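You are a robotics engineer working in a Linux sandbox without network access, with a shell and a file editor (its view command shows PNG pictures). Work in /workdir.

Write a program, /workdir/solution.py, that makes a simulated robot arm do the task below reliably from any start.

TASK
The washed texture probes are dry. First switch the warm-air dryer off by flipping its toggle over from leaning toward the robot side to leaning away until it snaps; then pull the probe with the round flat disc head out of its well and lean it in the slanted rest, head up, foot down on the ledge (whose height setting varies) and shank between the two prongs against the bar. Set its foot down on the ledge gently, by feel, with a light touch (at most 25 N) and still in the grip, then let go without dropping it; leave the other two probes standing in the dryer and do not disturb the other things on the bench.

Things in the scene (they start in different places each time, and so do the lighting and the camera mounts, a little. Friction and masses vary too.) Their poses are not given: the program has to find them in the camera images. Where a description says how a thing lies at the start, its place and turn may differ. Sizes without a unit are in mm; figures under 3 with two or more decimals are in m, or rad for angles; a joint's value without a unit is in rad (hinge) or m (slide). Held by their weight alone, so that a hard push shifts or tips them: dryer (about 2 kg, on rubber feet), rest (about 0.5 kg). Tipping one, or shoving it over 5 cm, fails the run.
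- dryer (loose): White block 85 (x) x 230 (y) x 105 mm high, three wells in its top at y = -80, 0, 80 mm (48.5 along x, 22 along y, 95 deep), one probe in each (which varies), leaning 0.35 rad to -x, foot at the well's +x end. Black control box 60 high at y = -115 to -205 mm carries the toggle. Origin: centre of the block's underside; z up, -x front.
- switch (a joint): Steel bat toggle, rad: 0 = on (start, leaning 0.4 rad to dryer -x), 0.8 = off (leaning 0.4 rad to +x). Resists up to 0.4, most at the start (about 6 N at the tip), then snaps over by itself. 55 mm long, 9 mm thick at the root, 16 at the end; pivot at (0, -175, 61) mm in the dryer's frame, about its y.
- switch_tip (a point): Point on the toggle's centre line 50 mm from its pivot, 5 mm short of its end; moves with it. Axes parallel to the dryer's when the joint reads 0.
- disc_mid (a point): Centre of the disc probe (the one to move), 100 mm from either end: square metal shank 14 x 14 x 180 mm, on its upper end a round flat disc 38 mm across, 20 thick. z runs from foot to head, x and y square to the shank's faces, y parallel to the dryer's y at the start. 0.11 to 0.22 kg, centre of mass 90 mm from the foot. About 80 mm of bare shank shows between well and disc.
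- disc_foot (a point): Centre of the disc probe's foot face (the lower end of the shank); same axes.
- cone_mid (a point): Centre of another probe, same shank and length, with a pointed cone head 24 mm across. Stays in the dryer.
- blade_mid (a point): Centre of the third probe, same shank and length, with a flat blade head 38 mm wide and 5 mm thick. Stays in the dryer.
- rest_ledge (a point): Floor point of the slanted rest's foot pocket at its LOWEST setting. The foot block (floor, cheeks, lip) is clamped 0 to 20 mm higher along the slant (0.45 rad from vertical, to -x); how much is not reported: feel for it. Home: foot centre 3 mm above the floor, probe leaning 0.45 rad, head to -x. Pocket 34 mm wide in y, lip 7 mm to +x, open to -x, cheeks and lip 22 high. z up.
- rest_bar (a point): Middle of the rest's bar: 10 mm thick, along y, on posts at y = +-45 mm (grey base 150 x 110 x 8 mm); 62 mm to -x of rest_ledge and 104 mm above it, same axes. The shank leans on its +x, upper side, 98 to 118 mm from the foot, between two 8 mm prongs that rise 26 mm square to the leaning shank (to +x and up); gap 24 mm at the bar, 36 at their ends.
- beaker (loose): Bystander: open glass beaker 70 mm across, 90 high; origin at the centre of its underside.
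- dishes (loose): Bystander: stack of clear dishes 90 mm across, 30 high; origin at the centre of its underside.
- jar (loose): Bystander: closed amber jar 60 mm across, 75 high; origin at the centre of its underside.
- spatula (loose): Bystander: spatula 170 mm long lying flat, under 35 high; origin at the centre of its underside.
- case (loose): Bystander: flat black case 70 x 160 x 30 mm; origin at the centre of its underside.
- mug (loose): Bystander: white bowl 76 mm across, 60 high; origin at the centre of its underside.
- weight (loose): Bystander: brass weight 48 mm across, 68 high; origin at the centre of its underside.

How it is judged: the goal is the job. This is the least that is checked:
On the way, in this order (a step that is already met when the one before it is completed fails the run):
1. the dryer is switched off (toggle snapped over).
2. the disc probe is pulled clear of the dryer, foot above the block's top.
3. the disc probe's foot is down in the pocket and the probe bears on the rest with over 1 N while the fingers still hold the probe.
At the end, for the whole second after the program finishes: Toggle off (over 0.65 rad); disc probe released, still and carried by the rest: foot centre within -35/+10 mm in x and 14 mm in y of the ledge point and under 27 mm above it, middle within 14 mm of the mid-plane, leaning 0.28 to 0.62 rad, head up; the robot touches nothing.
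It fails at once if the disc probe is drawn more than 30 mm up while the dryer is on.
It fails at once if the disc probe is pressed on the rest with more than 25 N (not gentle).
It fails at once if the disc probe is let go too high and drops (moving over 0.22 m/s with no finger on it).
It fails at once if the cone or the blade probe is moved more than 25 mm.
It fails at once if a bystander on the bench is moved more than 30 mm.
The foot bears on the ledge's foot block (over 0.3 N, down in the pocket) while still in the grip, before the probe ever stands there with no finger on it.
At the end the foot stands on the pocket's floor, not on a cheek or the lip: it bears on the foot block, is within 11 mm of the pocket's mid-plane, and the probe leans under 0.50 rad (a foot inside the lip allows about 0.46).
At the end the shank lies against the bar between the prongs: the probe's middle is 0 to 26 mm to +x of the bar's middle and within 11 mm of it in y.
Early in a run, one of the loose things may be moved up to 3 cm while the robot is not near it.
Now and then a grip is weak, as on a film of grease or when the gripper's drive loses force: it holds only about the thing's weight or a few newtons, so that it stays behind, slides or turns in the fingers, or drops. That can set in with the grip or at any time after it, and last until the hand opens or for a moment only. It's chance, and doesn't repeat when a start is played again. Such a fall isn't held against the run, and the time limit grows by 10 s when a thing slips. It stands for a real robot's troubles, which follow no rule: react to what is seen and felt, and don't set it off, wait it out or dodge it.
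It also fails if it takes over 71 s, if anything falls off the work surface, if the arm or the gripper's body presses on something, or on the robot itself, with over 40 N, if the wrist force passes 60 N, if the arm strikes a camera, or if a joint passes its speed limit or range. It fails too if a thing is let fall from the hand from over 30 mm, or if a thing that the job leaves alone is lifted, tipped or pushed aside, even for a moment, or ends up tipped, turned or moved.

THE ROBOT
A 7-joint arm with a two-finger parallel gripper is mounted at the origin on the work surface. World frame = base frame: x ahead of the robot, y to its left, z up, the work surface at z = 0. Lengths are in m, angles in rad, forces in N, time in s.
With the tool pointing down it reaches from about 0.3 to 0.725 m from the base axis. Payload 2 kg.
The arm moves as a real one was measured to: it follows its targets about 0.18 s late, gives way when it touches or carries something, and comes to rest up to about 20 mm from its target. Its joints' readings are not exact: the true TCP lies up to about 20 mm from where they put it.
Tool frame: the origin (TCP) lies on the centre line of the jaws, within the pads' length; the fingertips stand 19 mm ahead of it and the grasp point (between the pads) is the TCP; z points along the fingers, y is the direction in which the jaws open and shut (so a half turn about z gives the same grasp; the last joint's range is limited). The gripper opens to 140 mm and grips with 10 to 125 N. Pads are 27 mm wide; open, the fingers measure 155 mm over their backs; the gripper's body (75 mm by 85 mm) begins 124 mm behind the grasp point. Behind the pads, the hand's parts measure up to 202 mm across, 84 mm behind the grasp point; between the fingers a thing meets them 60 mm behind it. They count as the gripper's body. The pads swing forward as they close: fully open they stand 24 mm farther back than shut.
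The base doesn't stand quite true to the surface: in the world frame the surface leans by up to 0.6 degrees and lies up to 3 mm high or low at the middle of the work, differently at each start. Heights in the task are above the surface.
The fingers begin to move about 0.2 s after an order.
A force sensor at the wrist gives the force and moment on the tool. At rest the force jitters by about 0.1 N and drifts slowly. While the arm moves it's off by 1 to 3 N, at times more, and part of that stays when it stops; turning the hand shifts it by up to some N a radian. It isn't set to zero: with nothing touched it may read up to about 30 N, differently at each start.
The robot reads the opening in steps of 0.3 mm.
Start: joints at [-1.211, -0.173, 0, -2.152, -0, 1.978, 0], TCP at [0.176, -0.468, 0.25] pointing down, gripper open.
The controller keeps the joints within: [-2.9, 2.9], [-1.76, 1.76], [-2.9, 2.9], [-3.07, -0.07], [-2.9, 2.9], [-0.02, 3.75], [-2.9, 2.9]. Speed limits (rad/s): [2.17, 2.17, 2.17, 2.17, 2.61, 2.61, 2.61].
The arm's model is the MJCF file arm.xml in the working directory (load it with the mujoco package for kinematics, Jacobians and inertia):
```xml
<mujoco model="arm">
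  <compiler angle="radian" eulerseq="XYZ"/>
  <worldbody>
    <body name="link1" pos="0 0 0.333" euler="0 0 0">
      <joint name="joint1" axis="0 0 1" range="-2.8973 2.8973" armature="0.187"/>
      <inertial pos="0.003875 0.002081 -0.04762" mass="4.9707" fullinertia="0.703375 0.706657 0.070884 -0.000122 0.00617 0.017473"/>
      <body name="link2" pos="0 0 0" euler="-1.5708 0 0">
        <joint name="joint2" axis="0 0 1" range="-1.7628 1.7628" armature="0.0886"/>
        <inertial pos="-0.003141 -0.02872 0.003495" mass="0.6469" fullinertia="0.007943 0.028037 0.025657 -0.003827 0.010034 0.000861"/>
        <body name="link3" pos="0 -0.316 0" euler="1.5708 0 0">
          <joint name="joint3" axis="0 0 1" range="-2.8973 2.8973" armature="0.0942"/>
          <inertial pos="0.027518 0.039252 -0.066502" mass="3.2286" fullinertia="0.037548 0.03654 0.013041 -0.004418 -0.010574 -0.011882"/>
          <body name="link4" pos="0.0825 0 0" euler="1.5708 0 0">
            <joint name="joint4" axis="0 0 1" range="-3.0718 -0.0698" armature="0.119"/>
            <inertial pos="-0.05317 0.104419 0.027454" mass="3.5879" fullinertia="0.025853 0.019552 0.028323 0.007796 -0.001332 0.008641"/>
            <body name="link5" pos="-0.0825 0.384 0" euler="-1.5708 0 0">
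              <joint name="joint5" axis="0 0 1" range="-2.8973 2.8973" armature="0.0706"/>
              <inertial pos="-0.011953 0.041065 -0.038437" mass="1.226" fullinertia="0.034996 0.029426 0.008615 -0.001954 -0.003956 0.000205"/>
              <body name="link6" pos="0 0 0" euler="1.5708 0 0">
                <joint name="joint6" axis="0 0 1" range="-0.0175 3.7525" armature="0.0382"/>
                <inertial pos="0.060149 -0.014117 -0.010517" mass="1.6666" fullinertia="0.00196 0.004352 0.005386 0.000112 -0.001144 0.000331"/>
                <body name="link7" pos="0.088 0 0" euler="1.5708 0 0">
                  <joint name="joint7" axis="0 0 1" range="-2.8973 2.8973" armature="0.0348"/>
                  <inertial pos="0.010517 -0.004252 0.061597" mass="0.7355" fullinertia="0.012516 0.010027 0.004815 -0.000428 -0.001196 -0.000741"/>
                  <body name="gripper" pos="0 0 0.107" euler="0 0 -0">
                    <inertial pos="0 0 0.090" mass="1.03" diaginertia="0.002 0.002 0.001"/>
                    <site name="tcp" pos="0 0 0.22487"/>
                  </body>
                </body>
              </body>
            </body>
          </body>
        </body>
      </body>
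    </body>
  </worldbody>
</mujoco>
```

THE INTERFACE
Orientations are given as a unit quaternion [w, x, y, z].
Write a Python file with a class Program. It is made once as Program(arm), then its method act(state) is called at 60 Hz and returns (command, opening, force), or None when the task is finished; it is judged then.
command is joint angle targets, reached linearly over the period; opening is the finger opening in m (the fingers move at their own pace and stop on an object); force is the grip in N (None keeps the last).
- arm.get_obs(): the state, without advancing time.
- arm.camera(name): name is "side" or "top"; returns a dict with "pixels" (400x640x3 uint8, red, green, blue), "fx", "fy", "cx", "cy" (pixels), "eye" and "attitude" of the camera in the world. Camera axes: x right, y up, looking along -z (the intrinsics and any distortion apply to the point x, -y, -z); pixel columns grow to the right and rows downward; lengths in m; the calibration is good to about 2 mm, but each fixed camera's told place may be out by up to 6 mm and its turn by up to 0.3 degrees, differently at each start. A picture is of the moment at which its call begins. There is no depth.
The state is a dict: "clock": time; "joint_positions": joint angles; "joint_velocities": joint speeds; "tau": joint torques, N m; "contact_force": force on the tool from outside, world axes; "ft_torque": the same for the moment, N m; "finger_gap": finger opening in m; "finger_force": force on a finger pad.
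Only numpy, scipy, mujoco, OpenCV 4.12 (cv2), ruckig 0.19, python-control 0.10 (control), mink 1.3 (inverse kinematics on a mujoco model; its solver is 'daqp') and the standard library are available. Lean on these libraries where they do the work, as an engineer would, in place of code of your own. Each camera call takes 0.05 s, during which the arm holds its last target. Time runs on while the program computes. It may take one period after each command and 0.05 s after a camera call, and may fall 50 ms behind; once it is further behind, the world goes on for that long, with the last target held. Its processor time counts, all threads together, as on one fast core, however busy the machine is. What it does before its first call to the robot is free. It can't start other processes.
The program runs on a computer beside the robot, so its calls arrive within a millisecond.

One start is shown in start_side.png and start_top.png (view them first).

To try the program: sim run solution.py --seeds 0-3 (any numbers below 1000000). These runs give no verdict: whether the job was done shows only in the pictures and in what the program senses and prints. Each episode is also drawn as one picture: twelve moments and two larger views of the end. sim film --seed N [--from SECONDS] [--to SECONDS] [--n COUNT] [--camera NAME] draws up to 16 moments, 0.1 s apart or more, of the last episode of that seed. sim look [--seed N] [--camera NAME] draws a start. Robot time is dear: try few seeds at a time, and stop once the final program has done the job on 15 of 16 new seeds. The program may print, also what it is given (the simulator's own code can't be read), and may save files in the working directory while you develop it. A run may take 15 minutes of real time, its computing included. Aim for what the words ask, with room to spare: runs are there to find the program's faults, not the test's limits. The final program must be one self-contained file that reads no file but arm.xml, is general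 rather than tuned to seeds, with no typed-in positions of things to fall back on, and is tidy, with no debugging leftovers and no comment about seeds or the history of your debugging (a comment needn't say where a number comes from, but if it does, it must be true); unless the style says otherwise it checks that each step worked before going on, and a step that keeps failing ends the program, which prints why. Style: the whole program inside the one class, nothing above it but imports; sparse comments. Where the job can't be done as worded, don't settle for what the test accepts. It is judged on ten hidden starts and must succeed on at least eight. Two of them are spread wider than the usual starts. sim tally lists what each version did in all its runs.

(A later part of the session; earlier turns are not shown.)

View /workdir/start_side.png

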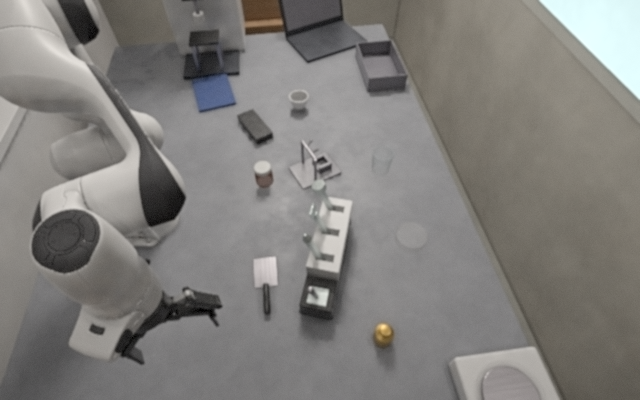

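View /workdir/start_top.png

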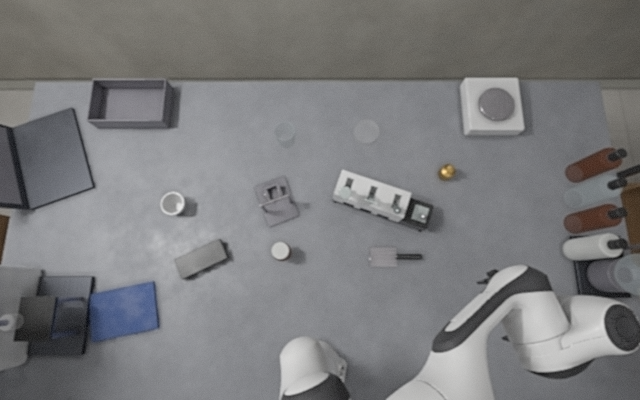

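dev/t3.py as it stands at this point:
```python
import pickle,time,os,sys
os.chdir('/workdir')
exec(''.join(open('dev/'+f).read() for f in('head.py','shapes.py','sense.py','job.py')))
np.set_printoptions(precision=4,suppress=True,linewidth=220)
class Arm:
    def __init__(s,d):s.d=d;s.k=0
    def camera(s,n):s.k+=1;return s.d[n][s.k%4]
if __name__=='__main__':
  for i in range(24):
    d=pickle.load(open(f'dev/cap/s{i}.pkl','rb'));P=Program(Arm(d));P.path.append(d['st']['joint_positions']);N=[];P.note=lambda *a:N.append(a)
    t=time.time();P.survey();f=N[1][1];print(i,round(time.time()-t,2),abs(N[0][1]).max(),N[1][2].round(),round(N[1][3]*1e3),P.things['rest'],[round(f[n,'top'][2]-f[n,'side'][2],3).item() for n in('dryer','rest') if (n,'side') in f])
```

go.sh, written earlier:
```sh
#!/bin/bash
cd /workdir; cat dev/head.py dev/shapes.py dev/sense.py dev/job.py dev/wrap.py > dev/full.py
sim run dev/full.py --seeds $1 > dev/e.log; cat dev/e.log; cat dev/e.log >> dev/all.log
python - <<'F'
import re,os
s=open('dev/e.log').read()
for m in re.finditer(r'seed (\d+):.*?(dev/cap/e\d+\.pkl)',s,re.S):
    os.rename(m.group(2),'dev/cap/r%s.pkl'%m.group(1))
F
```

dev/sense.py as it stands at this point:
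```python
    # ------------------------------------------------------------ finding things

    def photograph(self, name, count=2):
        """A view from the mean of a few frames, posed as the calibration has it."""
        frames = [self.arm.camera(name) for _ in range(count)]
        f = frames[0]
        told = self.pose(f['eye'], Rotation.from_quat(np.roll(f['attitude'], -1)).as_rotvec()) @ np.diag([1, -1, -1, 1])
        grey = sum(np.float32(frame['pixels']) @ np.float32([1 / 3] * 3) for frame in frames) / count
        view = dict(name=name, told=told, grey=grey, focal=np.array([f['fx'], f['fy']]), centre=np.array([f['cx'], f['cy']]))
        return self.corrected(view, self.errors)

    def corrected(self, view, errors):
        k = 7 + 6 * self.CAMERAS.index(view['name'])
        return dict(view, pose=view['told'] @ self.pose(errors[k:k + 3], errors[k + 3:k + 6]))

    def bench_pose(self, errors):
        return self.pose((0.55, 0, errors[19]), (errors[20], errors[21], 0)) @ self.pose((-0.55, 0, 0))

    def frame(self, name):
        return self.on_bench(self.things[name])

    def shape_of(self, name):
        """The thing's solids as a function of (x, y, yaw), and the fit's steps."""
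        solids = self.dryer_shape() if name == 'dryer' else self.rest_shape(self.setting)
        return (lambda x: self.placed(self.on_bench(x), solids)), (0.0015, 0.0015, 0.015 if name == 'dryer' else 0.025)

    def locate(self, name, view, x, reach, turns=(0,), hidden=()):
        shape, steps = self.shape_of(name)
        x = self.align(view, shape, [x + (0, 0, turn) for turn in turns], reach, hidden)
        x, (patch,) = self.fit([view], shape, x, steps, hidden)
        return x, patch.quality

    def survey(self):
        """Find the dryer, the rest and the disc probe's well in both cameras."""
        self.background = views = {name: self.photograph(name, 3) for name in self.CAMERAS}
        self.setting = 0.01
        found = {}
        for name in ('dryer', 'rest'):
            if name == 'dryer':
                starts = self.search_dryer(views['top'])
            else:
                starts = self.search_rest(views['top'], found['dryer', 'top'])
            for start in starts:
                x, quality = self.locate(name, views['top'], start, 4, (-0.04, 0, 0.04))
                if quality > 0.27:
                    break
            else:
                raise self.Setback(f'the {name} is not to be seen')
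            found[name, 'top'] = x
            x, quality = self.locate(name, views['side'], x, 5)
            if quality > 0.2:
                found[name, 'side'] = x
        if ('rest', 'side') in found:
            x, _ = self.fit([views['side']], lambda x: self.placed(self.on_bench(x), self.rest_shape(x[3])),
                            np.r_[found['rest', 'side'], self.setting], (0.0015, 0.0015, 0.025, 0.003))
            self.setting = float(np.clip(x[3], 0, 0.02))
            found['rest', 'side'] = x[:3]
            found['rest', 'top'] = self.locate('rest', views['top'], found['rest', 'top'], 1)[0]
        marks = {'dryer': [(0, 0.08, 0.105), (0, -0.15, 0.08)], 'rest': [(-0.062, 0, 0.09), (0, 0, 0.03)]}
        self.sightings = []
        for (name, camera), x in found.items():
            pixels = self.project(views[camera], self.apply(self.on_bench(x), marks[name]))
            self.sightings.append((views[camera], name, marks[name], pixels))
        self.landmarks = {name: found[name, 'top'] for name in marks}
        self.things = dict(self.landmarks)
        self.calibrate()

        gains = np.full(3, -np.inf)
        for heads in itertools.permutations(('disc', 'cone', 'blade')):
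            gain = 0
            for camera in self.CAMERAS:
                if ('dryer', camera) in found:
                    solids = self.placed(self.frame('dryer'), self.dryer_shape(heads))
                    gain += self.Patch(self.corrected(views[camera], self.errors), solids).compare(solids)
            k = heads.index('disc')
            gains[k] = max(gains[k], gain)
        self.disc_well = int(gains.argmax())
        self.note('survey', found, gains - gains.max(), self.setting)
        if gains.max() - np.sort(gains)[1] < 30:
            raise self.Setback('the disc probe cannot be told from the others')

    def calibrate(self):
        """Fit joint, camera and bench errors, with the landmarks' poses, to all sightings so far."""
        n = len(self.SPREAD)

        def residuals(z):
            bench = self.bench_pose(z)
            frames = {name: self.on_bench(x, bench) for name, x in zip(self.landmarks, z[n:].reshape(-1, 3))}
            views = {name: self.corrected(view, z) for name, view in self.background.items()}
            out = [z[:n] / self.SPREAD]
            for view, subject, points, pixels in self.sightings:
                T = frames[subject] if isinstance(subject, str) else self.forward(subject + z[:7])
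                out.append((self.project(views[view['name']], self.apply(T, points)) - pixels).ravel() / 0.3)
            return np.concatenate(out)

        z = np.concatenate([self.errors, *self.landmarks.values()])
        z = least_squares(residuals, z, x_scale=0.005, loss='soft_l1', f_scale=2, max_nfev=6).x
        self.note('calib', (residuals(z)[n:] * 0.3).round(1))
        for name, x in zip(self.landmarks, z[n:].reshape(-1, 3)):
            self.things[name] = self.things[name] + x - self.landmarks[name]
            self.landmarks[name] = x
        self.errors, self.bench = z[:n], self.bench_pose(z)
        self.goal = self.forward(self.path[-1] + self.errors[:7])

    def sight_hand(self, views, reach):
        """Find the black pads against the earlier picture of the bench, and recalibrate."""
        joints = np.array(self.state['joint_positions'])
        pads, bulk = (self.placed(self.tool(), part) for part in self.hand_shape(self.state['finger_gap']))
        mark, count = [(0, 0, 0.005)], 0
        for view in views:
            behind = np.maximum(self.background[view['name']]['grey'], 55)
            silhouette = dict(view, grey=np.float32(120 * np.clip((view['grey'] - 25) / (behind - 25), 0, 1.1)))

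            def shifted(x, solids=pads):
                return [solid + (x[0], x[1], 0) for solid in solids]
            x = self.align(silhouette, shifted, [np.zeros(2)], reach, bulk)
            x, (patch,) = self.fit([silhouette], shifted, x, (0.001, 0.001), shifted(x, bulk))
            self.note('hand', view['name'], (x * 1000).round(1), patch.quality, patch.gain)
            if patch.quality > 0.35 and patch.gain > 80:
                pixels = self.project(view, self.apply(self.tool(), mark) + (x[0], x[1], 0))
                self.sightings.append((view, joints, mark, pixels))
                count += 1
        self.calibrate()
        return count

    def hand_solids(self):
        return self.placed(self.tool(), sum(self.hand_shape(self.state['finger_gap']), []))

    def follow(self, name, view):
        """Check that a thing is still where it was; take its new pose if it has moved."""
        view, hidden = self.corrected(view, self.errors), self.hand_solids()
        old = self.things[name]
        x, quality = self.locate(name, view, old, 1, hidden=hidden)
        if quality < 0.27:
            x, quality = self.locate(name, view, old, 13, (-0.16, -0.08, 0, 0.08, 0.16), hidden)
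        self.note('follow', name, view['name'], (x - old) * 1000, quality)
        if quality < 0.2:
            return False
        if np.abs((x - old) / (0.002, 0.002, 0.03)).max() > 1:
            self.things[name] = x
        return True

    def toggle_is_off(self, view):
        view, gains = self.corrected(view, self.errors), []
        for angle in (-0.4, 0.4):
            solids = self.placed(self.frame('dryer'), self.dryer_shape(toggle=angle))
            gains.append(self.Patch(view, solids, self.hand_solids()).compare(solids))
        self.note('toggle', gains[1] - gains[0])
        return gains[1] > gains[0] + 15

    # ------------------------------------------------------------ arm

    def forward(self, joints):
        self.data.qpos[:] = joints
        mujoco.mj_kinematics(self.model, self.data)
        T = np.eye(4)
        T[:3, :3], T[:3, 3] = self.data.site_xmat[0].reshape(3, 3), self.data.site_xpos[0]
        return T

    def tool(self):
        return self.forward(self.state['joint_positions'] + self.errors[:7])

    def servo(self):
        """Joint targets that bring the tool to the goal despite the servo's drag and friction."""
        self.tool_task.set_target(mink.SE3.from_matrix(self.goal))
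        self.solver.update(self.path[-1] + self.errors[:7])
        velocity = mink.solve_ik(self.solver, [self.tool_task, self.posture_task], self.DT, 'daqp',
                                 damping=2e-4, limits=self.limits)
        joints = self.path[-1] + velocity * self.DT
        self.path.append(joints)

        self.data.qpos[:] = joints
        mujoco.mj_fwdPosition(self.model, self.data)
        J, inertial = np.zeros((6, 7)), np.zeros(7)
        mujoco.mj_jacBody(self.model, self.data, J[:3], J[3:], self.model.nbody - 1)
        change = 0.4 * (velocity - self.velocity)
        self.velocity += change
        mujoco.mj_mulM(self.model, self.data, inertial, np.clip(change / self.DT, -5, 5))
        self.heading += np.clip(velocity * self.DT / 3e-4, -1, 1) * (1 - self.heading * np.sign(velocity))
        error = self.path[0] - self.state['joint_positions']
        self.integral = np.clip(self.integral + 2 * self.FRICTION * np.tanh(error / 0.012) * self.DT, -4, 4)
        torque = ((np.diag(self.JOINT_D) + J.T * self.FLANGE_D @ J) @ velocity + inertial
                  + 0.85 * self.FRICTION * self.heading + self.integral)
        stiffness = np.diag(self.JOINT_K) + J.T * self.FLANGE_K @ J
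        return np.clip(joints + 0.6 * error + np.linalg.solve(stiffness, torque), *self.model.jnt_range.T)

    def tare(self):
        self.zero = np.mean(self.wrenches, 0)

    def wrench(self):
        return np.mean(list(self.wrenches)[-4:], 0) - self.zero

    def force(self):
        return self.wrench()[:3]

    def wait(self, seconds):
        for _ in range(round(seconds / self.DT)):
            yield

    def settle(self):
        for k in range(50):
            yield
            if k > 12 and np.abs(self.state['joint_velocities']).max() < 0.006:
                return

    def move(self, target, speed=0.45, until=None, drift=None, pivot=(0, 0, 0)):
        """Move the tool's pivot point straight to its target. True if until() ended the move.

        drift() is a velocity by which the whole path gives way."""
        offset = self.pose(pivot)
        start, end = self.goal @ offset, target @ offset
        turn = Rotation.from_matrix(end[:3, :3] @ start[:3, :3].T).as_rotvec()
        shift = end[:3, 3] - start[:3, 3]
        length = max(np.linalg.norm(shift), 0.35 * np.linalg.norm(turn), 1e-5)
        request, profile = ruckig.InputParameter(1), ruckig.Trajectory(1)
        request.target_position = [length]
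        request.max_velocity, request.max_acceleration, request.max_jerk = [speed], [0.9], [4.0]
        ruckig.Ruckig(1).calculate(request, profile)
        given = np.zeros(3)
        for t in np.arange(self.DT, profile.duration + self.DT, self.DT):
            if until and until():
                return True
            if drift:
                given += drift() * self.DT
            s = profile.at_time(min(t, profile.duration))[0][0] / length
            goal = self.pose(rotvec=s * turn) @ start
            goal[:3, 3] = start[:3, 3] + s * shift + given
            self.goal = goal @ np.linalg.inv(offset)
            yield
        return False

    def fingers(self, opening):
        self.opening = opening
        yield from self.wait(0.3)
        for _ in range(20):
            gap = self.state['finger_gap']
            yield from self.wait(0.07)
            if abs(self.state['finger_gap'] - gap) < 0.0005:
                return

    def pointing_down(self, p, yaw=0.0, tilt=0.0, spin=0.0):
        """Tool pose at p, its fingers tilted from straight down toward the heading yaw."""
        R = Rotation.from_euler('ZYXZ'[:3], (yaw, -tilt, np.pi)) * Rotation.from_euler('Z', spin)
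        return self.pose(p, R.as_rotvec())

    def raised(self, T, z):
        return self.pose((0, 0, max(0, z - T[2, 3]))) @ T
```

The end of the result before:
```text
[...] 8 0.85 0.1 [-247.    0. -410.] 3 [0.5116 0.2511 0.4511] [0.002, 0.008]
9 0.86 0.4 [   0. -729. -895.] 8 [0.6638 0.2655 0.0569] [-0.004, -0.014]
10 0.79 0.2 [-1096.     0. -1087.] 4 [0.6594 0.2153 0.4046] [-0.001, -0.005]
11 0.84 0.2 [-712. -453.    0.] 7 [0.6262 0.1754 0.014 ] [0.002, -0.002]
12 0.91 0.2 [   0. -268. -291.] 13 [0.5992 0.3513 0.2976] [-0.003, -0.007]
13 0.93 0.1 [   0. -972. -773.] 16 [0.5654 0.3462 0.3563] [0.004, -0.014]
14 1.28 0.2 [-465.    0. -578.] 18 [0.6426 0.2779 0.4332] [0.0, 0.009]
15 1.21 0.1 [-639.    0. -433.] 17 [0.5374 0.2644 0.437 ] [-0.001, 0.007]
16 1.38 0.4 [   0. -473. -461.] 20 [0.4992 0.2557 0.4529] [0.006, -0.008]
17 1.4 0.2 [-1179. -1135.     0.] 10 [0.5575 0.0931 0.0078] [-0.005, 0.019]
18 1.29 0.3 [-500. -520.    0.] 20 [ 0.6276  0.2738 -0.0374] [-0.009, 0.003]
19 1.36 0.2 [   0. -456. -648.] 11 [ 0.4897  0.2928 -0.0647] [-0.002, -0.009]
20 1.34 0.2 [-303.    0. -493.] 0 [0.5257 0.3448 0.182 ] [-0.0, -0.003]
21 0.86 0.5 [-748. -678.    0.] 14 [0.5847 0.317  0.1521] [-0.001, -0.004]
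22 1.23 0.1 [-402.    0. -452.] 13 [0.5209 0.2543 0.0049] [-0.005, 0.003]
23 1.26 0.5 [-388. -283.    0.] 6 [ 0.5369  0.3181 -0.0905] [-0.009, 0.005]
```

```bash
cd /workdir; dev/go.sh 0-1
```

```text
seed 0: ran (42.19 s, 1.41 s of it while the program computed)
  peaks (forces smoothed over 0.04 s; joint_speed as a share of its limit): {'wrist_N': 10.97, 'joint_speed': 0.67}
  printed:
    1.1 calib [-0.1  0.2  0.1  0.  -0.1  0.  -0.2 -0.1 -0.   0.  -0.  -0.  -0.1  0.2 -0.2 -0.2]
    1.2 survey {('dryer', 'top'): array([ 0.663, -0.216, -0.764]), ('dryer', 'side'): array([ 0.655, -0.215, -0.758]), ('rest', 'top'): array([ 0.598,  0.166, -0.066]), ('rest', 'side'): array([ 0.59 ,  0.165, -0.101])} [-1231.351     0.    -1094.546] 0.015
    6.2 hand top [-5.7 -2.1] 0.564 374.396
    6.2 hand side [ -3.1 -10.1] 0.725 846.949
    6.2 calib [-0.1  0.2  0.1  0.1  0.1  0.1  0.  -0.  -0.1  0.1 -0.   0.1  0.   0.4 -0.  -0.1  0.1 -0.4 -0.1 -0.3]
    8.4 hand top [-1.4  5.4] 0.537 356.717
    8.4 hand side [2.5 1.7] 0.508 1042.422
    8.5 calib [-0.   0.3  0.1  0.1  0.2  0.   0.1 -0.1 -0.1  0.1  0.1  0.   0.1  0.1  0.  -0.2 -0.3  0.   0.1  0.1  0.2 -0.5 -0.4  0.1]
    8.6 follow dryer side [-0.476 -0.004  3.815] 0.42
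    12.4 hand side [1.6 5.8] 0.7 359.807
    12.4 calib [-0.   0.2  0.1  0.1  0.2  0.   0.1 -0.1 -0.1  0.1  0.2  0.   0.1  0.1  0.  -0.2 -0.3  0.1  0.1  0.1  0.1 -0.4 -0.5 -0.   0.   0.2]
    12.5 follow dryer side [-0.409 -0.258  3.515] 0.407
    19.4 hand side [ 2.8 -1.6] 0.761 1214.235
    19.4 calib [-0.   0.2  0.1  0.1  0.2  0.   0.1 -0.1 -0.   0.1  0.2  0.   0.1  0.   0.  -0.2 -0.2  0.   0.2  0.1  0.  -0.5 -0.4 -0.1  0.3  0.5 -0.8 -0.1]
    19.5 follow dryer side [-0.608 -0.156  1.946] 0.402
    19.5 toggle 76.749
    22.1 gap 0.036 [-0.836  0.413  1.174]
    27.3 hand side [-0.9  1.5] 0.589 456.603
    27.3 calib [-0.   0.3  0.1  0.1  0.2  0.   0.1 -0.1 -0.   0.1  0.2  0.   0.1  0.   0.  -0.3 -0.3  0.   0.2  0.   0.1 -0.5 -0.4 -0.   0.3  0.4 -0.9 -0.2  0.1  0.1]
    27.4 follow rest side [  2.575 -17.324   7.356] 0.524
    32.2 bar True [-0.613  0.315 -0.471] [ 0.964 -0.057  0.324 -0.071 -0.402 -0.017]
    35.9 floor True [-8.259  0.443 29.946] setting 0.015 [-1.267  0.054  2.596 -0.083 -0.006 -0.031]
    36.3 w [-1.431 -0.002  4.072 -0.076 -0.055 -0.027]
    37.3 w [-1.731 -0.362  5.035 -0.209 -0.001 -0.082]
    dev/cap/e1799215248432522.pkl
seed 1: ran (41.43 s, 1.45 s of it while the program computed)
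  peaks (forces smoothed over 0.04 s; joint_speed as a share of its limit): {'wrist_N': 10.57, 'joint_speed': 0.57}
  printed:
    1.1 calib [ 0.1  0.1  0.   0.1 -0.3  0.2 -0.5 -0.5 -0.  -0.1 -0.1 -0.  -0.3  0.2 -0.5 -0. ]
    1.2 survey {('dryer', 'top'): array([0.637, 0.033, 0.309]), ('dryer', 'side'): array([0.642, 0.018, 0.305]), ('rest', 'top'): array([0.628, 0.327, 0.058]), ('rest', 'side'): array([0.634, 0.309, 0.038])} [   0.    -879.121 -811.09 ] 0.011
    6.4 hand top [-11.1   1. ] 0.501 303.715
    6.4 hand side [-9.3 -4.1] 0.761 616.757
    6.4 calib [ 0.2 -0.  -0.  -0.   0.2  0.2  0.1 -0.4  0.1 -0.2  0.  -0.1  0.1  0.1 -0.1 -0.1 -0.2  0.4 -0.3  0.1]
    8.5 hand top [-2.9  2.1] 0.616 323.172
    8.5 hand side [1.3 1.8] 0.492 856.789
    8.6 calib [ 0.2  0.1 -0.   0.2  0.2  0.1  0.1 -0.3  0.  -0.1  0.1 -0.   0.  -0.  -0.1 -0.1 -0.3  0.2  0.1 -0.   0.2 -0.7 -0.3  0.3]
    8.6 follow dryer side [-0.274 -0.452  2.85 ] 0.381
    12.0 hand side [-12.6   7.8] 0.341 103.613
    12.0 calib [ 0.2  0.1 -0.   0.2  0.2  0.1  0.1 -0.3  0.  -0.1  0.1 -0.   0.  -0.  -0.1 -0.1 -0.3  0.2  0.1 -0.   0.2 -0.7 -0.3  0.3]
    12.1 follow dryer side [  2.571   0.196 -12.398] 0.328
    18.8 hand side [-0.9  7.8] 0.615 329.174
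    18.8 calib [ 0.2  0.1 -0.   0.2  0.2  0.1  0.1 -0.3  0.  -0.1  0.1 -0.   0.  -0.  -0.1 -0.1 -0.3  0.2  0.1 -0.   0.1 -0.6 -0.5  0.2  0.1  0.1]
    18.9 follow dryer side [-2.705 -1.438 16.721] 0.332
    18.9 toggle 118.847
    21.5 gap 0.036 [-0.715  0.074  1.026]
    26.8 hand side [ 0.6 -1.4] 0.47 299.495
    26.8 calib [ 0.2  0.1 -0.   0.2  0.2  0.1  0.1 -0.4  0.  -0.1  0.1 -0.   0.  -0.1 -0.1 -0.1 -0.3  0.2  0.2 -0.   0.1 -0.6 -0.4  0.2  0.1  0.2 -0.1 -0.1]
    27.0 follow rest side [ 22.646 -11.225  -3.989] 0.491
    30.9 bar True [ 2.922  0.455 -0.161] [ 1.113  0.039  0.163  0.009 -0.468  0.009]
    35.1 floor True [-3.855  0.346 27.969] setting 0.011 [-0.591 -0.381  2.65  -0.091 -0.024 -0.033]
    35.5 w [-1.263 -0.478  3.63  -0.169 -0.024 -0.068]
    36.6 w [-0.954 -0.286  3.944 -0.106 -0.19  -0.047]
    dev/cap/e1799215245793490.pkl
seed 0 drawn, picture: /workdir/pics/film_28_0.png
seed 1 drawn, picture: /workdir/pics/film_28_1.png
2 run
```

View /workdir/pics/film_28_0.png

```bash
cd /workdir; cat > dev/pl.py <<'E'
import pickle,sys,numpy as np,cv2,matplotlib; matplotlib.use('Agg'); import matplotlib.pyplot as plt
from t3 import Program as PP
S=sys.argv[1].split(',');t0,t1=map(float,sys.argv[2:4]) if len(sys.argv)>2 else (0,99)
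fig,ax=plt.subplots(5,len(S),figsize=(20,13),squeeze=False,sharex='col');rows=[]
for k,s in enumerate(S):
    D=pickle.load(open(f'/workdir/dev/cap/r{s}.pkl','rb'));L=[l for l in D['log'] if t0<=l[0]['clock']<=t1];t=np.array([l[0]['clock'] for l in L])
    W=np.array([np.r_[l[0]['contact_force'],l[0]['ft_torque']]-l[5] for l in L])
    ax[0,k].plot(t,[l[2][:3,3] for l in L]);ax[1,k].plot(t,[l[0]['joint_positions']-l[3] for l in L]);ax[1,k].set_ylim(-.02,.02);ax[2,k].plot(t,W[:,:3]);ax[3,k].plot(t,W[:,3:]);ax[3,k].set_ylim(-1,1)
    ax[4,k].plot(t,[(l[0]['finger_gap']*1e3,l[0]['finger_force']) for l in L])
    ims=[]
    for v,st,err,th,held,_ in D['pics'][6:]:
        l=min(D['log'],key=lambda l:abs(l[0]['clock']-st['clock']));T=l[2]
        uv=PP.project(v,T[:3,3]+T[:3,2]*.06);h=45;sc=4
        a=cv2.warpAffine(v['grey'],np.array([[sc,0,sc*(h-uv[0])],[0,sc,sc*(h-uv[1])]]),(2*h*sc,)*2,flags=cv2.INTER_CUBIC);a=np.clip(a*255/np.percentile(a,99.7),0,255).astype(np.uint8)
        cv2.putText(a,'%s %.1f'%(s,st['clock']),(3,15),0,.5,255);
        if v['name']=='side':ims.append(a)
    ims+=[ims[0]*0]*(-len(ims)%4);rows+=[np.hstack(ims[i:i+4]) for i in range(0,len(ims),4)]
for a in ax.flat:a.grid()
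plt.tight_layout();plt.savefig('/workdir/dev/a.png',dpi=90);cv2.imwrite('/workdir/dev/b.png',np.vstack(rows))
E
python dev/pl.py 0,1 10 42
```

View /workdir/dev/a.png

View /workdir/dev/b.png

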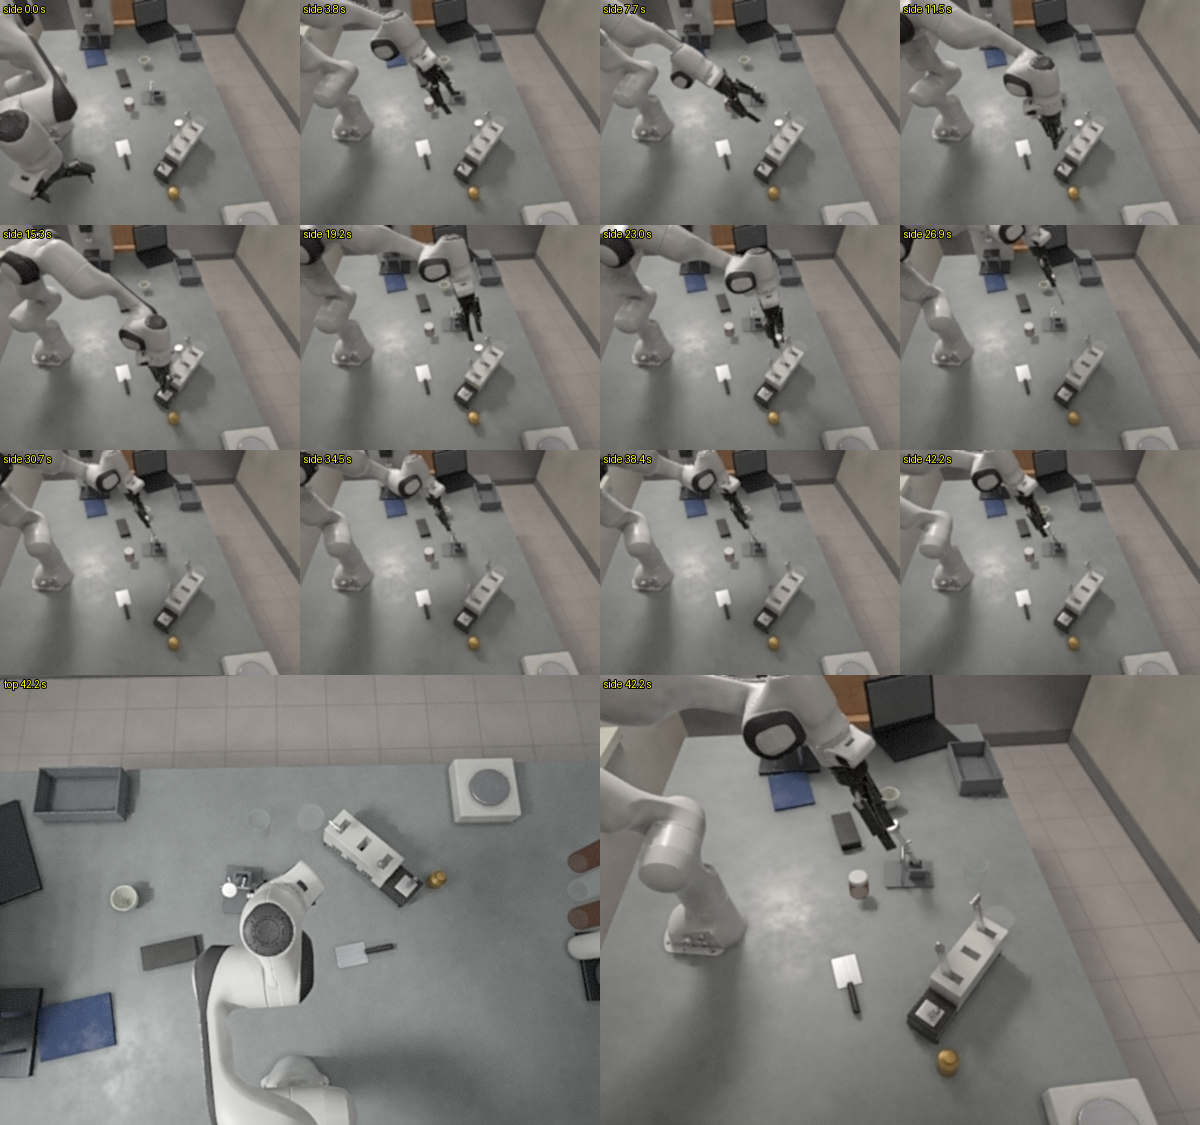

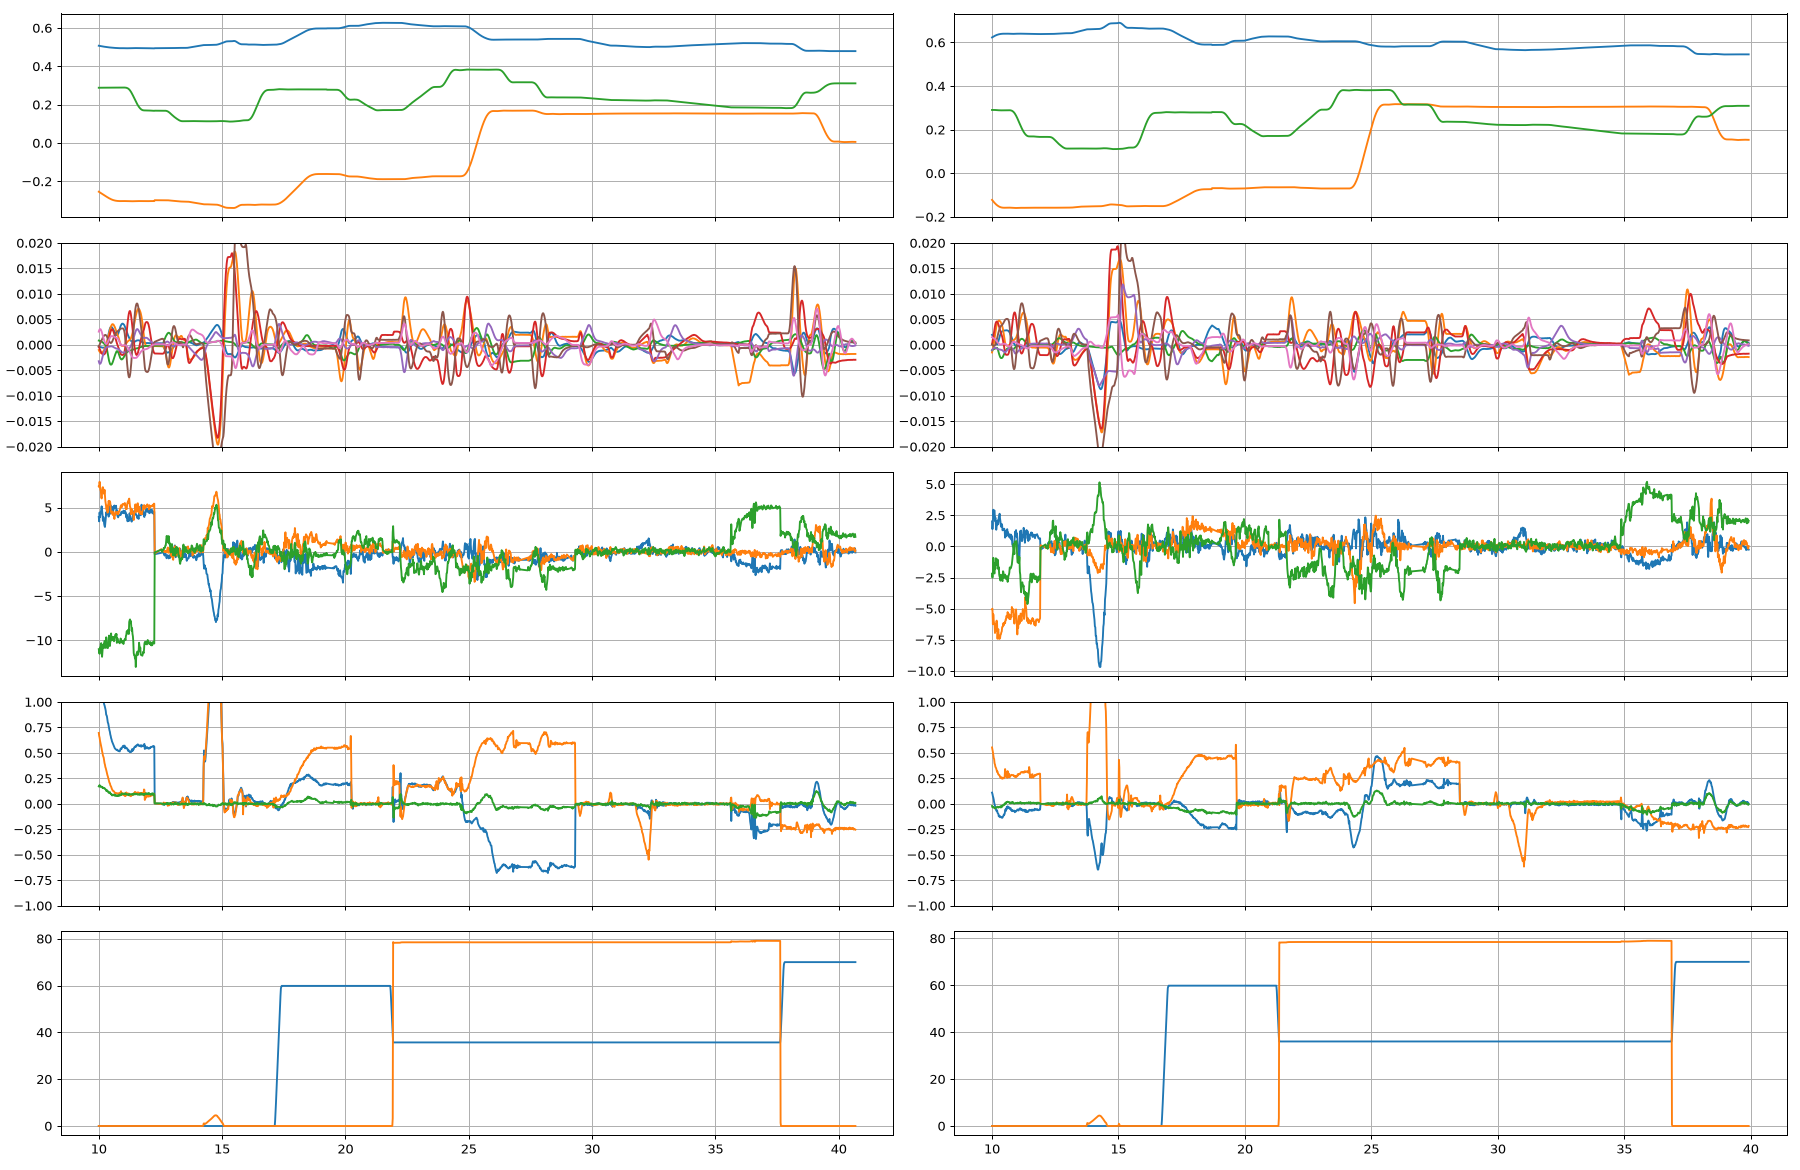

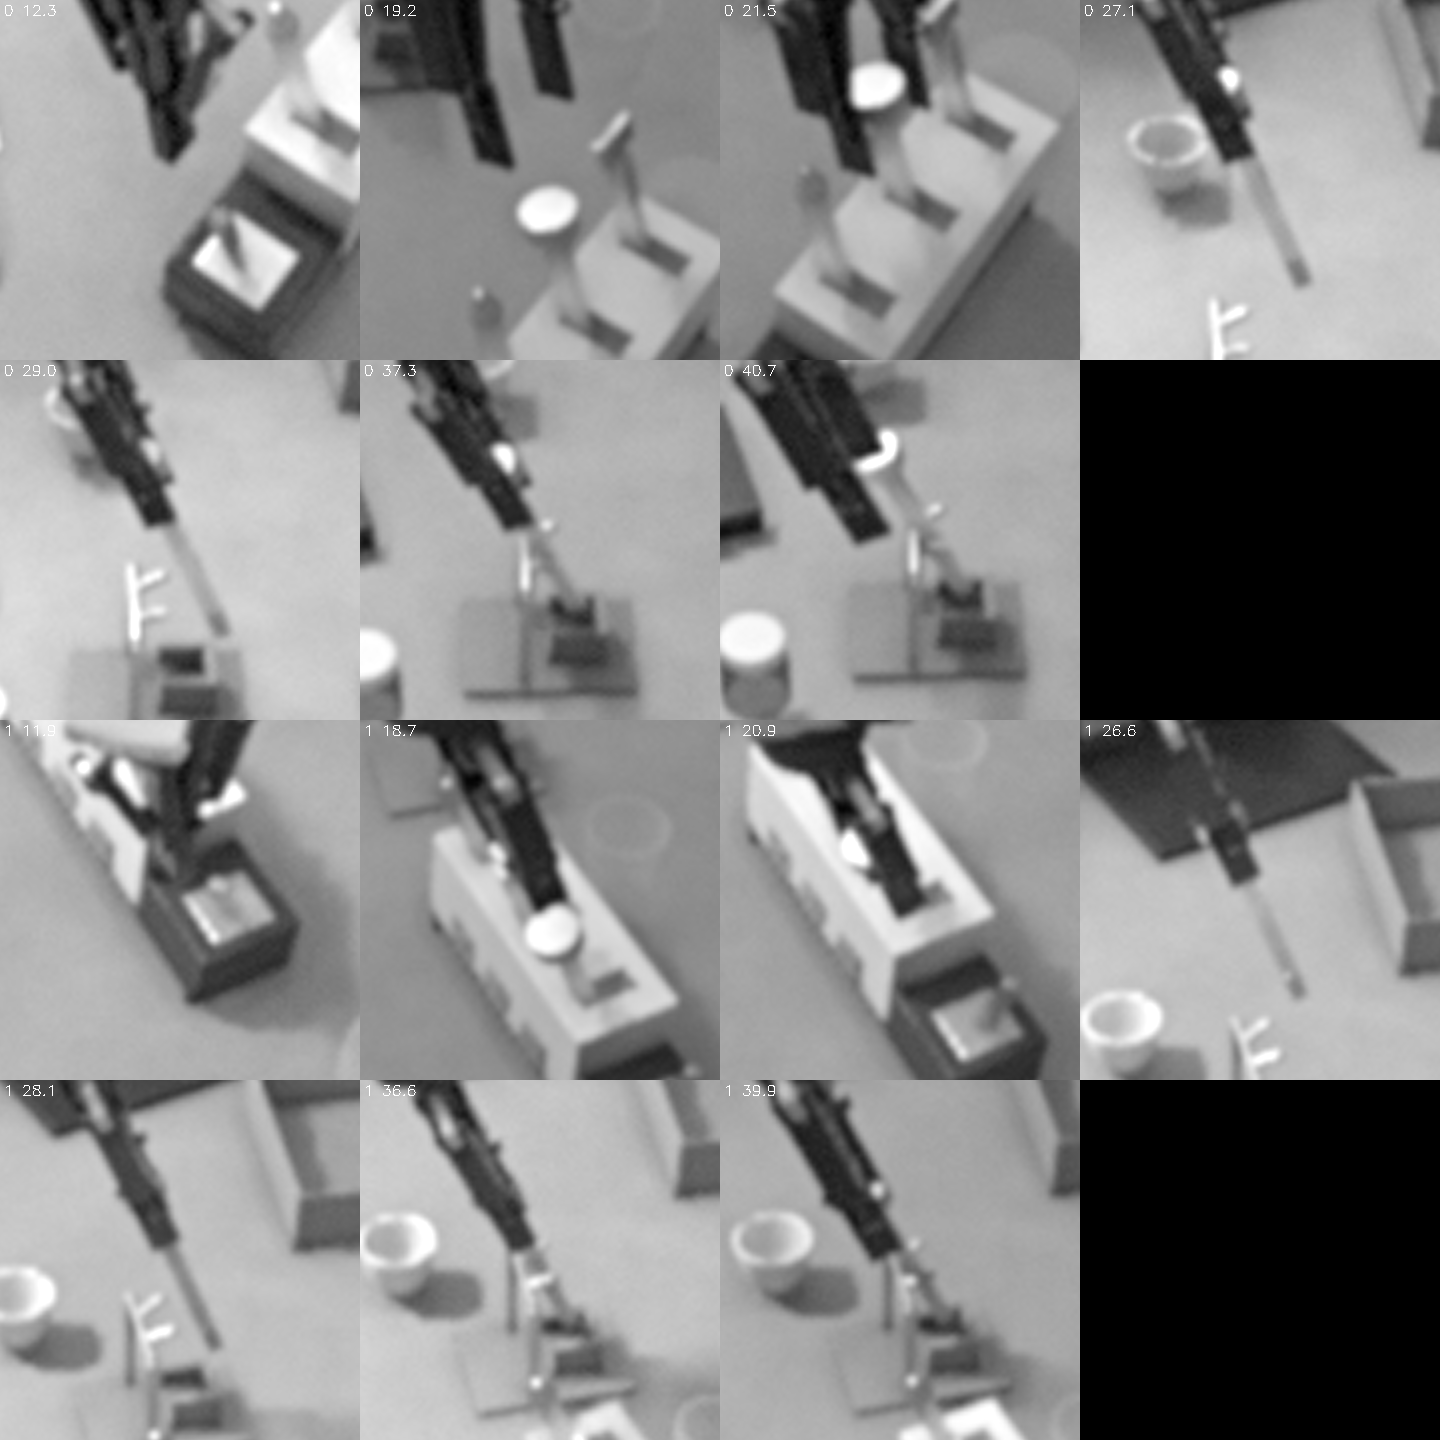

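```bash
cd /workdir; python - <<'E'
s=open('dev/sense.py').read()
a=s.index('    def follow(');b=s.index('    # ------------------------------------------------------------ arm')
s=s[:a]+'''    def gain(self, view, solids, hidden=()):
        return self.Patch(view, solids, hidden).compare(solids)

    def follow(self, name, view):
        """Check that a thing is still where it was; take its new pose if it has moved."""
        view, hidden = self.corrected(view, self.errors), self.hand_solids()
        old, shape = self.things[name], self.shape_of(name)[0]
        x, quality = self.locate(name, view, old, 1, hidden=hidden)
        if quality < 0.3:
            far, far_quality = self.locate(name, view, old, 13, (-0.16, -0.08, 0, 0.08, 0.16), hidden)
            if far_quality > quality:
                x, quality = far, far_quality
        better = self.gain(view, shape(x), hidden) / max(self.gain(view, shape(old), hidden), 1)
        self.note('follow', name, view['name'], (x - old) * 1000, quality, better)
        if quality < 0.2:
            return False
        if better > 1.2 and np.abs((x - old) / (0.002, 0.002, 0.03)).max() > 1:
            self.things[name] = x
        return True

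    def toggle_is_off(self, view):
        view, hidden = self.corrected(view, self.errors), self.hand_solids()
        on, off = (self.gain(view, self.placed(self.frame('dryer'), self.dryer_shape(toggle=angle)), hidden)
                   for angle in (-0.4, 0.4))
        self.note('toggle', off - on)
        return off > on + 15

    def sight_held(self, view):
        """Measure how far the probe has slid and turned between the pads. False if it is not seen."""
        view = dict(self.corrected(view, self.errors), grey=view['grey'] - self.background[view['name']]['grey'])
        tool, hidden = self.tool(), self.hand_solids()
        disc = self.apply(self.held, (0, 0, 0.19))
        down = self.held[:3, 2] * -1

        def held(x):
            return self.pose(disc + x[0] * down, (0, x[1], 0)) @ self.pose(-disc) @ self.held

        def shape(x):
            return self.probe_shape(tool @ held(x))[:1]
        hidden += self.placed(self.frame('rest'), self.rest_shape(self.setting))
        starts = [(slide, turn) for slide in (0, 0.02) for turn in np.arange(-0.54, 0.55, 0.045)]
        turn = max(starts, key=lambda x: self.gain(view, shape(x), hidden))[1]
        x, _ = self.fit([view], shape, (0.01, turn), (0.003, 0.01), hidden, 6)
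        x[0] = max(np.arange(-0.012, 0.05, 0.003), key=lambda slide: self.gain(view, shape((slide, x[1])), hidden))
        x, (patch,) = self.fit([view], shape, x, (0.003, 0.01), hidden, 6)
        self.note('held', x * 1000, patch.quality, patch.gain)
        if patch.quality < 0.25:
            return False
        self.held = held((x[0] if abs(x[0]) > 0.005 else 0, x[1]))
        return True

    def find_standing(self, name, view):
        """The disc probe's pose if it stands in its well or in the rest, else None."""
        view, hidden, frame = self.corrected(view, self.errors), self.hand_solids(), self.frame(name)
        if name == 'dryer':
            y, z, edge, leans = 0.08 * (self.disc_well - 1), 0.0124, (-0.0165, 0.105), (0.35, 0.27, 0.19, 0.11)
        else:
            y, z, edge, leans = 0, 0.015 + 0.9 * self.setting, (-0.049, 0.116), (0.45, 0.39, 0.33)

        def probe(x):
            return frame @ self.pose((x[0], y, z), (x[2], -x[1], 0))

        def shape(x):
            if name == 'rest':
                return holder + (self.probe_shape(probe(x), start=30) if len(x) else [])
            return holder + behind + (self.probe_shape(probe(x), start=100) if len(x) else []) + before
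        holder = self.placed(frame, self.dryer_shape() if name == 'dryer' else self.rest_shape(self.setting))
        others = [self.probe_shape(frame @ self.well(k), head, 100) for k, head in enumerate(self.heads)]
        behind, before = sum(others[:self.disc_well:-1], []), sum(others[:self.disc_well][::-1], [])
        starts = [(edge[0] + (edge[1] - z) * np.tan(lean), lean, side) for lean in leans for side in (-0.04, 0, 0.04)]
        x = max(starts, key=lambda x: self.gain(view, shape(x), hidden))
        x, (patch,) = self.fit([view], shape, x, (0.002, 0.012, 0.012), hidden, 6)
        evidence = patch.gain - self.gain(view, shape(()), hidden)
        self.note('standing', name, x * 1000, evidence)
        return probe(x) if evidence > 100 else None

'''+s[b:]
s=s.replace('''        gains = np.full(3, -np.inf)
        for heads in itertools.permutations(('disc', 'cone', 'blade')):
            gain = 0
            for camera in self.CAMERAS:
                if ('dryer', camera) in found:
                    solids = self.placed(self.frame('dryer'), self.dryer_shape(heads))
                    gain += self.Patch(self.corrected(views[camera], self.errors), solids).compare(solids)
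            k = heads.index('disc')
            gains[k] = max(gains[k], gain)
        self.disc_well = int(gains.argmax())
        self.note('survey', found, gains - gains.max(), self.setting)
        if gains.max() - np.sort(gains)[1] < 30:
''','''        gains = {heads: sum(self.gain(self.corrected(view, self.errors), self.placed(self.frame('dryer'), self.dryer_shape(heads)))
                            for view in views.values())
                 for heads in itertools.permutations(('disc', 'cone', 'blade'))}
        self.heads = max(gains, key=gains.get)
        self.disc_well = self.heads.index('disc')
        margin = gains[self.heads] - max(gain for heads, gain in gains.items() if heads[self.disc_well] != 'disc')
        self.note('survey', self.things, len(found), self.heads, margin, self.setting)
        if margin < 30:
''')
open('dev/sense.py','w').write(s)
E
cat > dev/t4.py <<'E'
from t3 import *
def restore(s):
    D=pickle.load(open(f'dev/cap/r{s}.pkl','rb'));P=Program(None);P.note=lambda *a:print('   ',*a)
    P.background={p[0]['name']:p[0] for p in D['pics'][:2]};return P,D
def setp(P,p):
    v,P.state,P.errors,th,P.held,P.setting=p;P.things=dict(th);P.bench=P.bench_pose(P.errors);return v
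if __name__=='__main__':
  for s,heads in((0,('cone','disc','blade')),(1,('disc','blade','cone'))):
    P,D=restore(s);P.heads=heads;P.disc_well=heads.index('disc')
    for p in D['pics'][2:]:
        v=setp(P,p);print(s,round(P.state['clock'],1),v['name'])
        if v['name']=='top' and P.state['clock']>10: continue
        t=time.time();P.follow('rest',v)
        if v['name']=='side':
            t=time.time()
            if P.held is not None: P.sight_held(v);print('   ',time.time()-t)
            t=time.time();P.find_standing('dryer',v);P.find_standing('rest',v);print('   ',time.time()-t)
E
OMP_NUM_THREADS=1 python dev/t4.py
```

```text
0 6.0 top
    follow rest top [  2.092  -15.8262 -64.7021] 0.5769459 13.553364
0 6.0 side
    follow rest side [  3.3796 -16.7111  -5.0662] 0.51781017 2.859465
    standing dryer [ 13.7449 319.9718  10.7787] 1041.7192
    standing rest [ -14.732   380.3039 -165.5616] -141.37524
    0.332505464553833
0 8.2 top
    follow rest top [  3.3125 -17.4716  -7.6828] 0.4438652 4.7572412
0 8.2 side
    follow rest side [  2.4351 -16.3942  -6.1577] 0.5664483 3.3567977
    standing dryer [ 12.6977 315.2199  13.1471] 1078.0825
    standing rest [-21.3419 298.7847   6.2931] 4.9730225
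    0.3122291564941406
0 12.3 side
    follow rest side [-2.7966  5.1299  0.    ] 0.0 0.0
    standing dryer [ 14.0799 321.8443  13.8659] 1080.9468
    standing rest [ -6.8802 450.     -40.    ] 0.0
    0.2841782569885254
0 19.2 side
    follow rest side [  5.8514  -9.496  -73.1001] 0.31019863 1.066293
    standing dryer [ 14.5647 326.9544  12.6922] 1087.332
    standing rest [-17.9151 348.0192 -21.1737] 11.817078
    0.29663920402526855
0 21.5 side
    follow rest side [  2.5119 -17.8999   0.2738] 0.55342185 2.6762376
    standing dryer [ 14.7869 327.6949  11.4075] 374.0835
    standing rest [  2.2038 509.6749  62.8488] 67.1712
    0.29473304748535156
0 27.1 side
    follow rest side [  2.4609 -17.0515   6.7187] 0.52703273 2.7992957
    held [ -3.9482 -14.1062] 0.5579234 448.7421
    0.09105992317199707
    standing dryer [-17.6807  29.8221 -94.3826] 63.001953
    standing rest [  -7.9867  526.7417 -179.4449] -210.75745
    0.3005523681640625
0 27.1 top
0 29.0 side
    follow rest side [0.0169 0.0574 0.0031] 0.49976668 1.0034397
    held [ 42.1528 -15.2173] 0.5261205 334.69672
    0.09031414985656738
    standing dryer [-16.0778  52.9013 -86.6753] -26.469727
    standing rest [-21.1544 307.9723 -97.4905] -151.69165
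    0.30907583236694336
0 37.3 side
    follow rest side [ 0.3601  0.1958 -6.7564] 0.3592705 1.0201391
    held [23.2206  6.9839] 0.13206479 55.817413
    0.08783745765686035
    standing dryer [-20.2542  23.4603 -89.6764] -57.734375
    standing rest [ -7.0163 394.3525  49.6224] 382.14917
    0.3015098571777344
0 40.7 side
    follow rest side [ -0.2058  -0.2541 -14.8418] 0.31950507 1.0147595
    standing dryer [ -20.1257   25.5319 -104.9202] -45.351074
    standing rest [ -8.5321 438.7008  17.479 ] 480.0686
    0.3064889907836914
0 40.7 top
1 6.2 top
    follow rest top [ 23.3609 -10.0646   9.8412] 0.4352596 6.843752
1 6.2 side
    follow rest side [ 24.1184 -10.9945 -12.1753] 0.49423963 7.3563957
    standing dryer [ 21.831  372.279    7.2462] 891.9175
    standing rest [ -30.731   261.7504 -178.232 ] -159.3905
    0.2549285888671875
1 8.3 top
    follow rest top [22.1928 -9.8618  8.9926] 0.44367835 12.420398
1 8.3 side
    follow rest side [ 22.335  -11.7602 -10.2114] 0.45002472 5.6051044
    standing dryer [ 16.4063 346.6138   2.5018] 633.12695
    standing rest [-11.8325 420.0049 -59.7486] -201.45142
    0.24103093147277832
1 11.9 side
    follow rest side [  56.3412  -35.0924 -155.6579] 0.17475171 0.90756726
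    standing dryer [  1.3093 189.9949 -39.9997] 0.0
    standing rest [  5.8753 542.9629 -60.9096] 66.78711
    0.20213556289672852
1 18.7 side
    follow rest side [23.4625 -6.7967 24.7626] 0.6914002 14.919354
    standing dryer [ 22.6949 387.4307  -2.2778] 515.4131
    standing rest [ -5.1514 450.     -40.    ] 0.0
    0.21607112884521484
1 20.9 side
    follow rest side [-26.937   85.8054 206.1947] 0.25265792 179.68256
    standing dryer [ 23.441  379.8306 -17.7368] 195.04395
    standing rest [ -5.1514 450.     -40.    ] 0.0
    0.21138453483581543
1 26.6 side
    follow rest side [ 22.6244 -11.1667  -5.1566] 0.4874858 7.257259
    held [ -3.255  -20.8375] 0.48403475 264.22318
    0.09303450584411621
    standing dryer [  7.7745 294.6388  97.2025] -57.541992
    standing rest [ -22.606   329.0359 -151.168 ] -219.13806
    0.24582958221435547
1 26.6 top
1 28.1 side
    follow rest side [ 0.0853 -0.0916 -1.0909] 0.47694975 0.9926909
    held [ -5.5432 -26.2744] 0.7173608 548.7311
    0.09074234962463379
    standing dryer [ 19.3828 386.2739  79.6603] -51.078125
    standing rest [-26.5051 291.0714 -54.9019] -206.78503
    0.24484992027282715
1 36.6 side
    follow rest side [-0.194  -0.5933 -4.9202] 0.36283436 0.97654426
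    held [ 16.7682 -50.5618] 0.42421603 129.85042
    0.08596253395080566
    standing dryer [ 11.4604 321.2142  96.7674] -48.11328
    standing rest [ -3.5873 419.6148  15.7732] 321.78662
    0.24557805061340332
1 39.9 side
    follow rest side [-2.1037 -0.9925  1.1399] 0.30152458 1.000962
    standing dryer [ 12.2368 316.1881  94.9723] -42.88379
    standing rest [ -1.9697 470.0078 -62.2981] 393.06372
    0.24445271492004395
1 39.9 top
```

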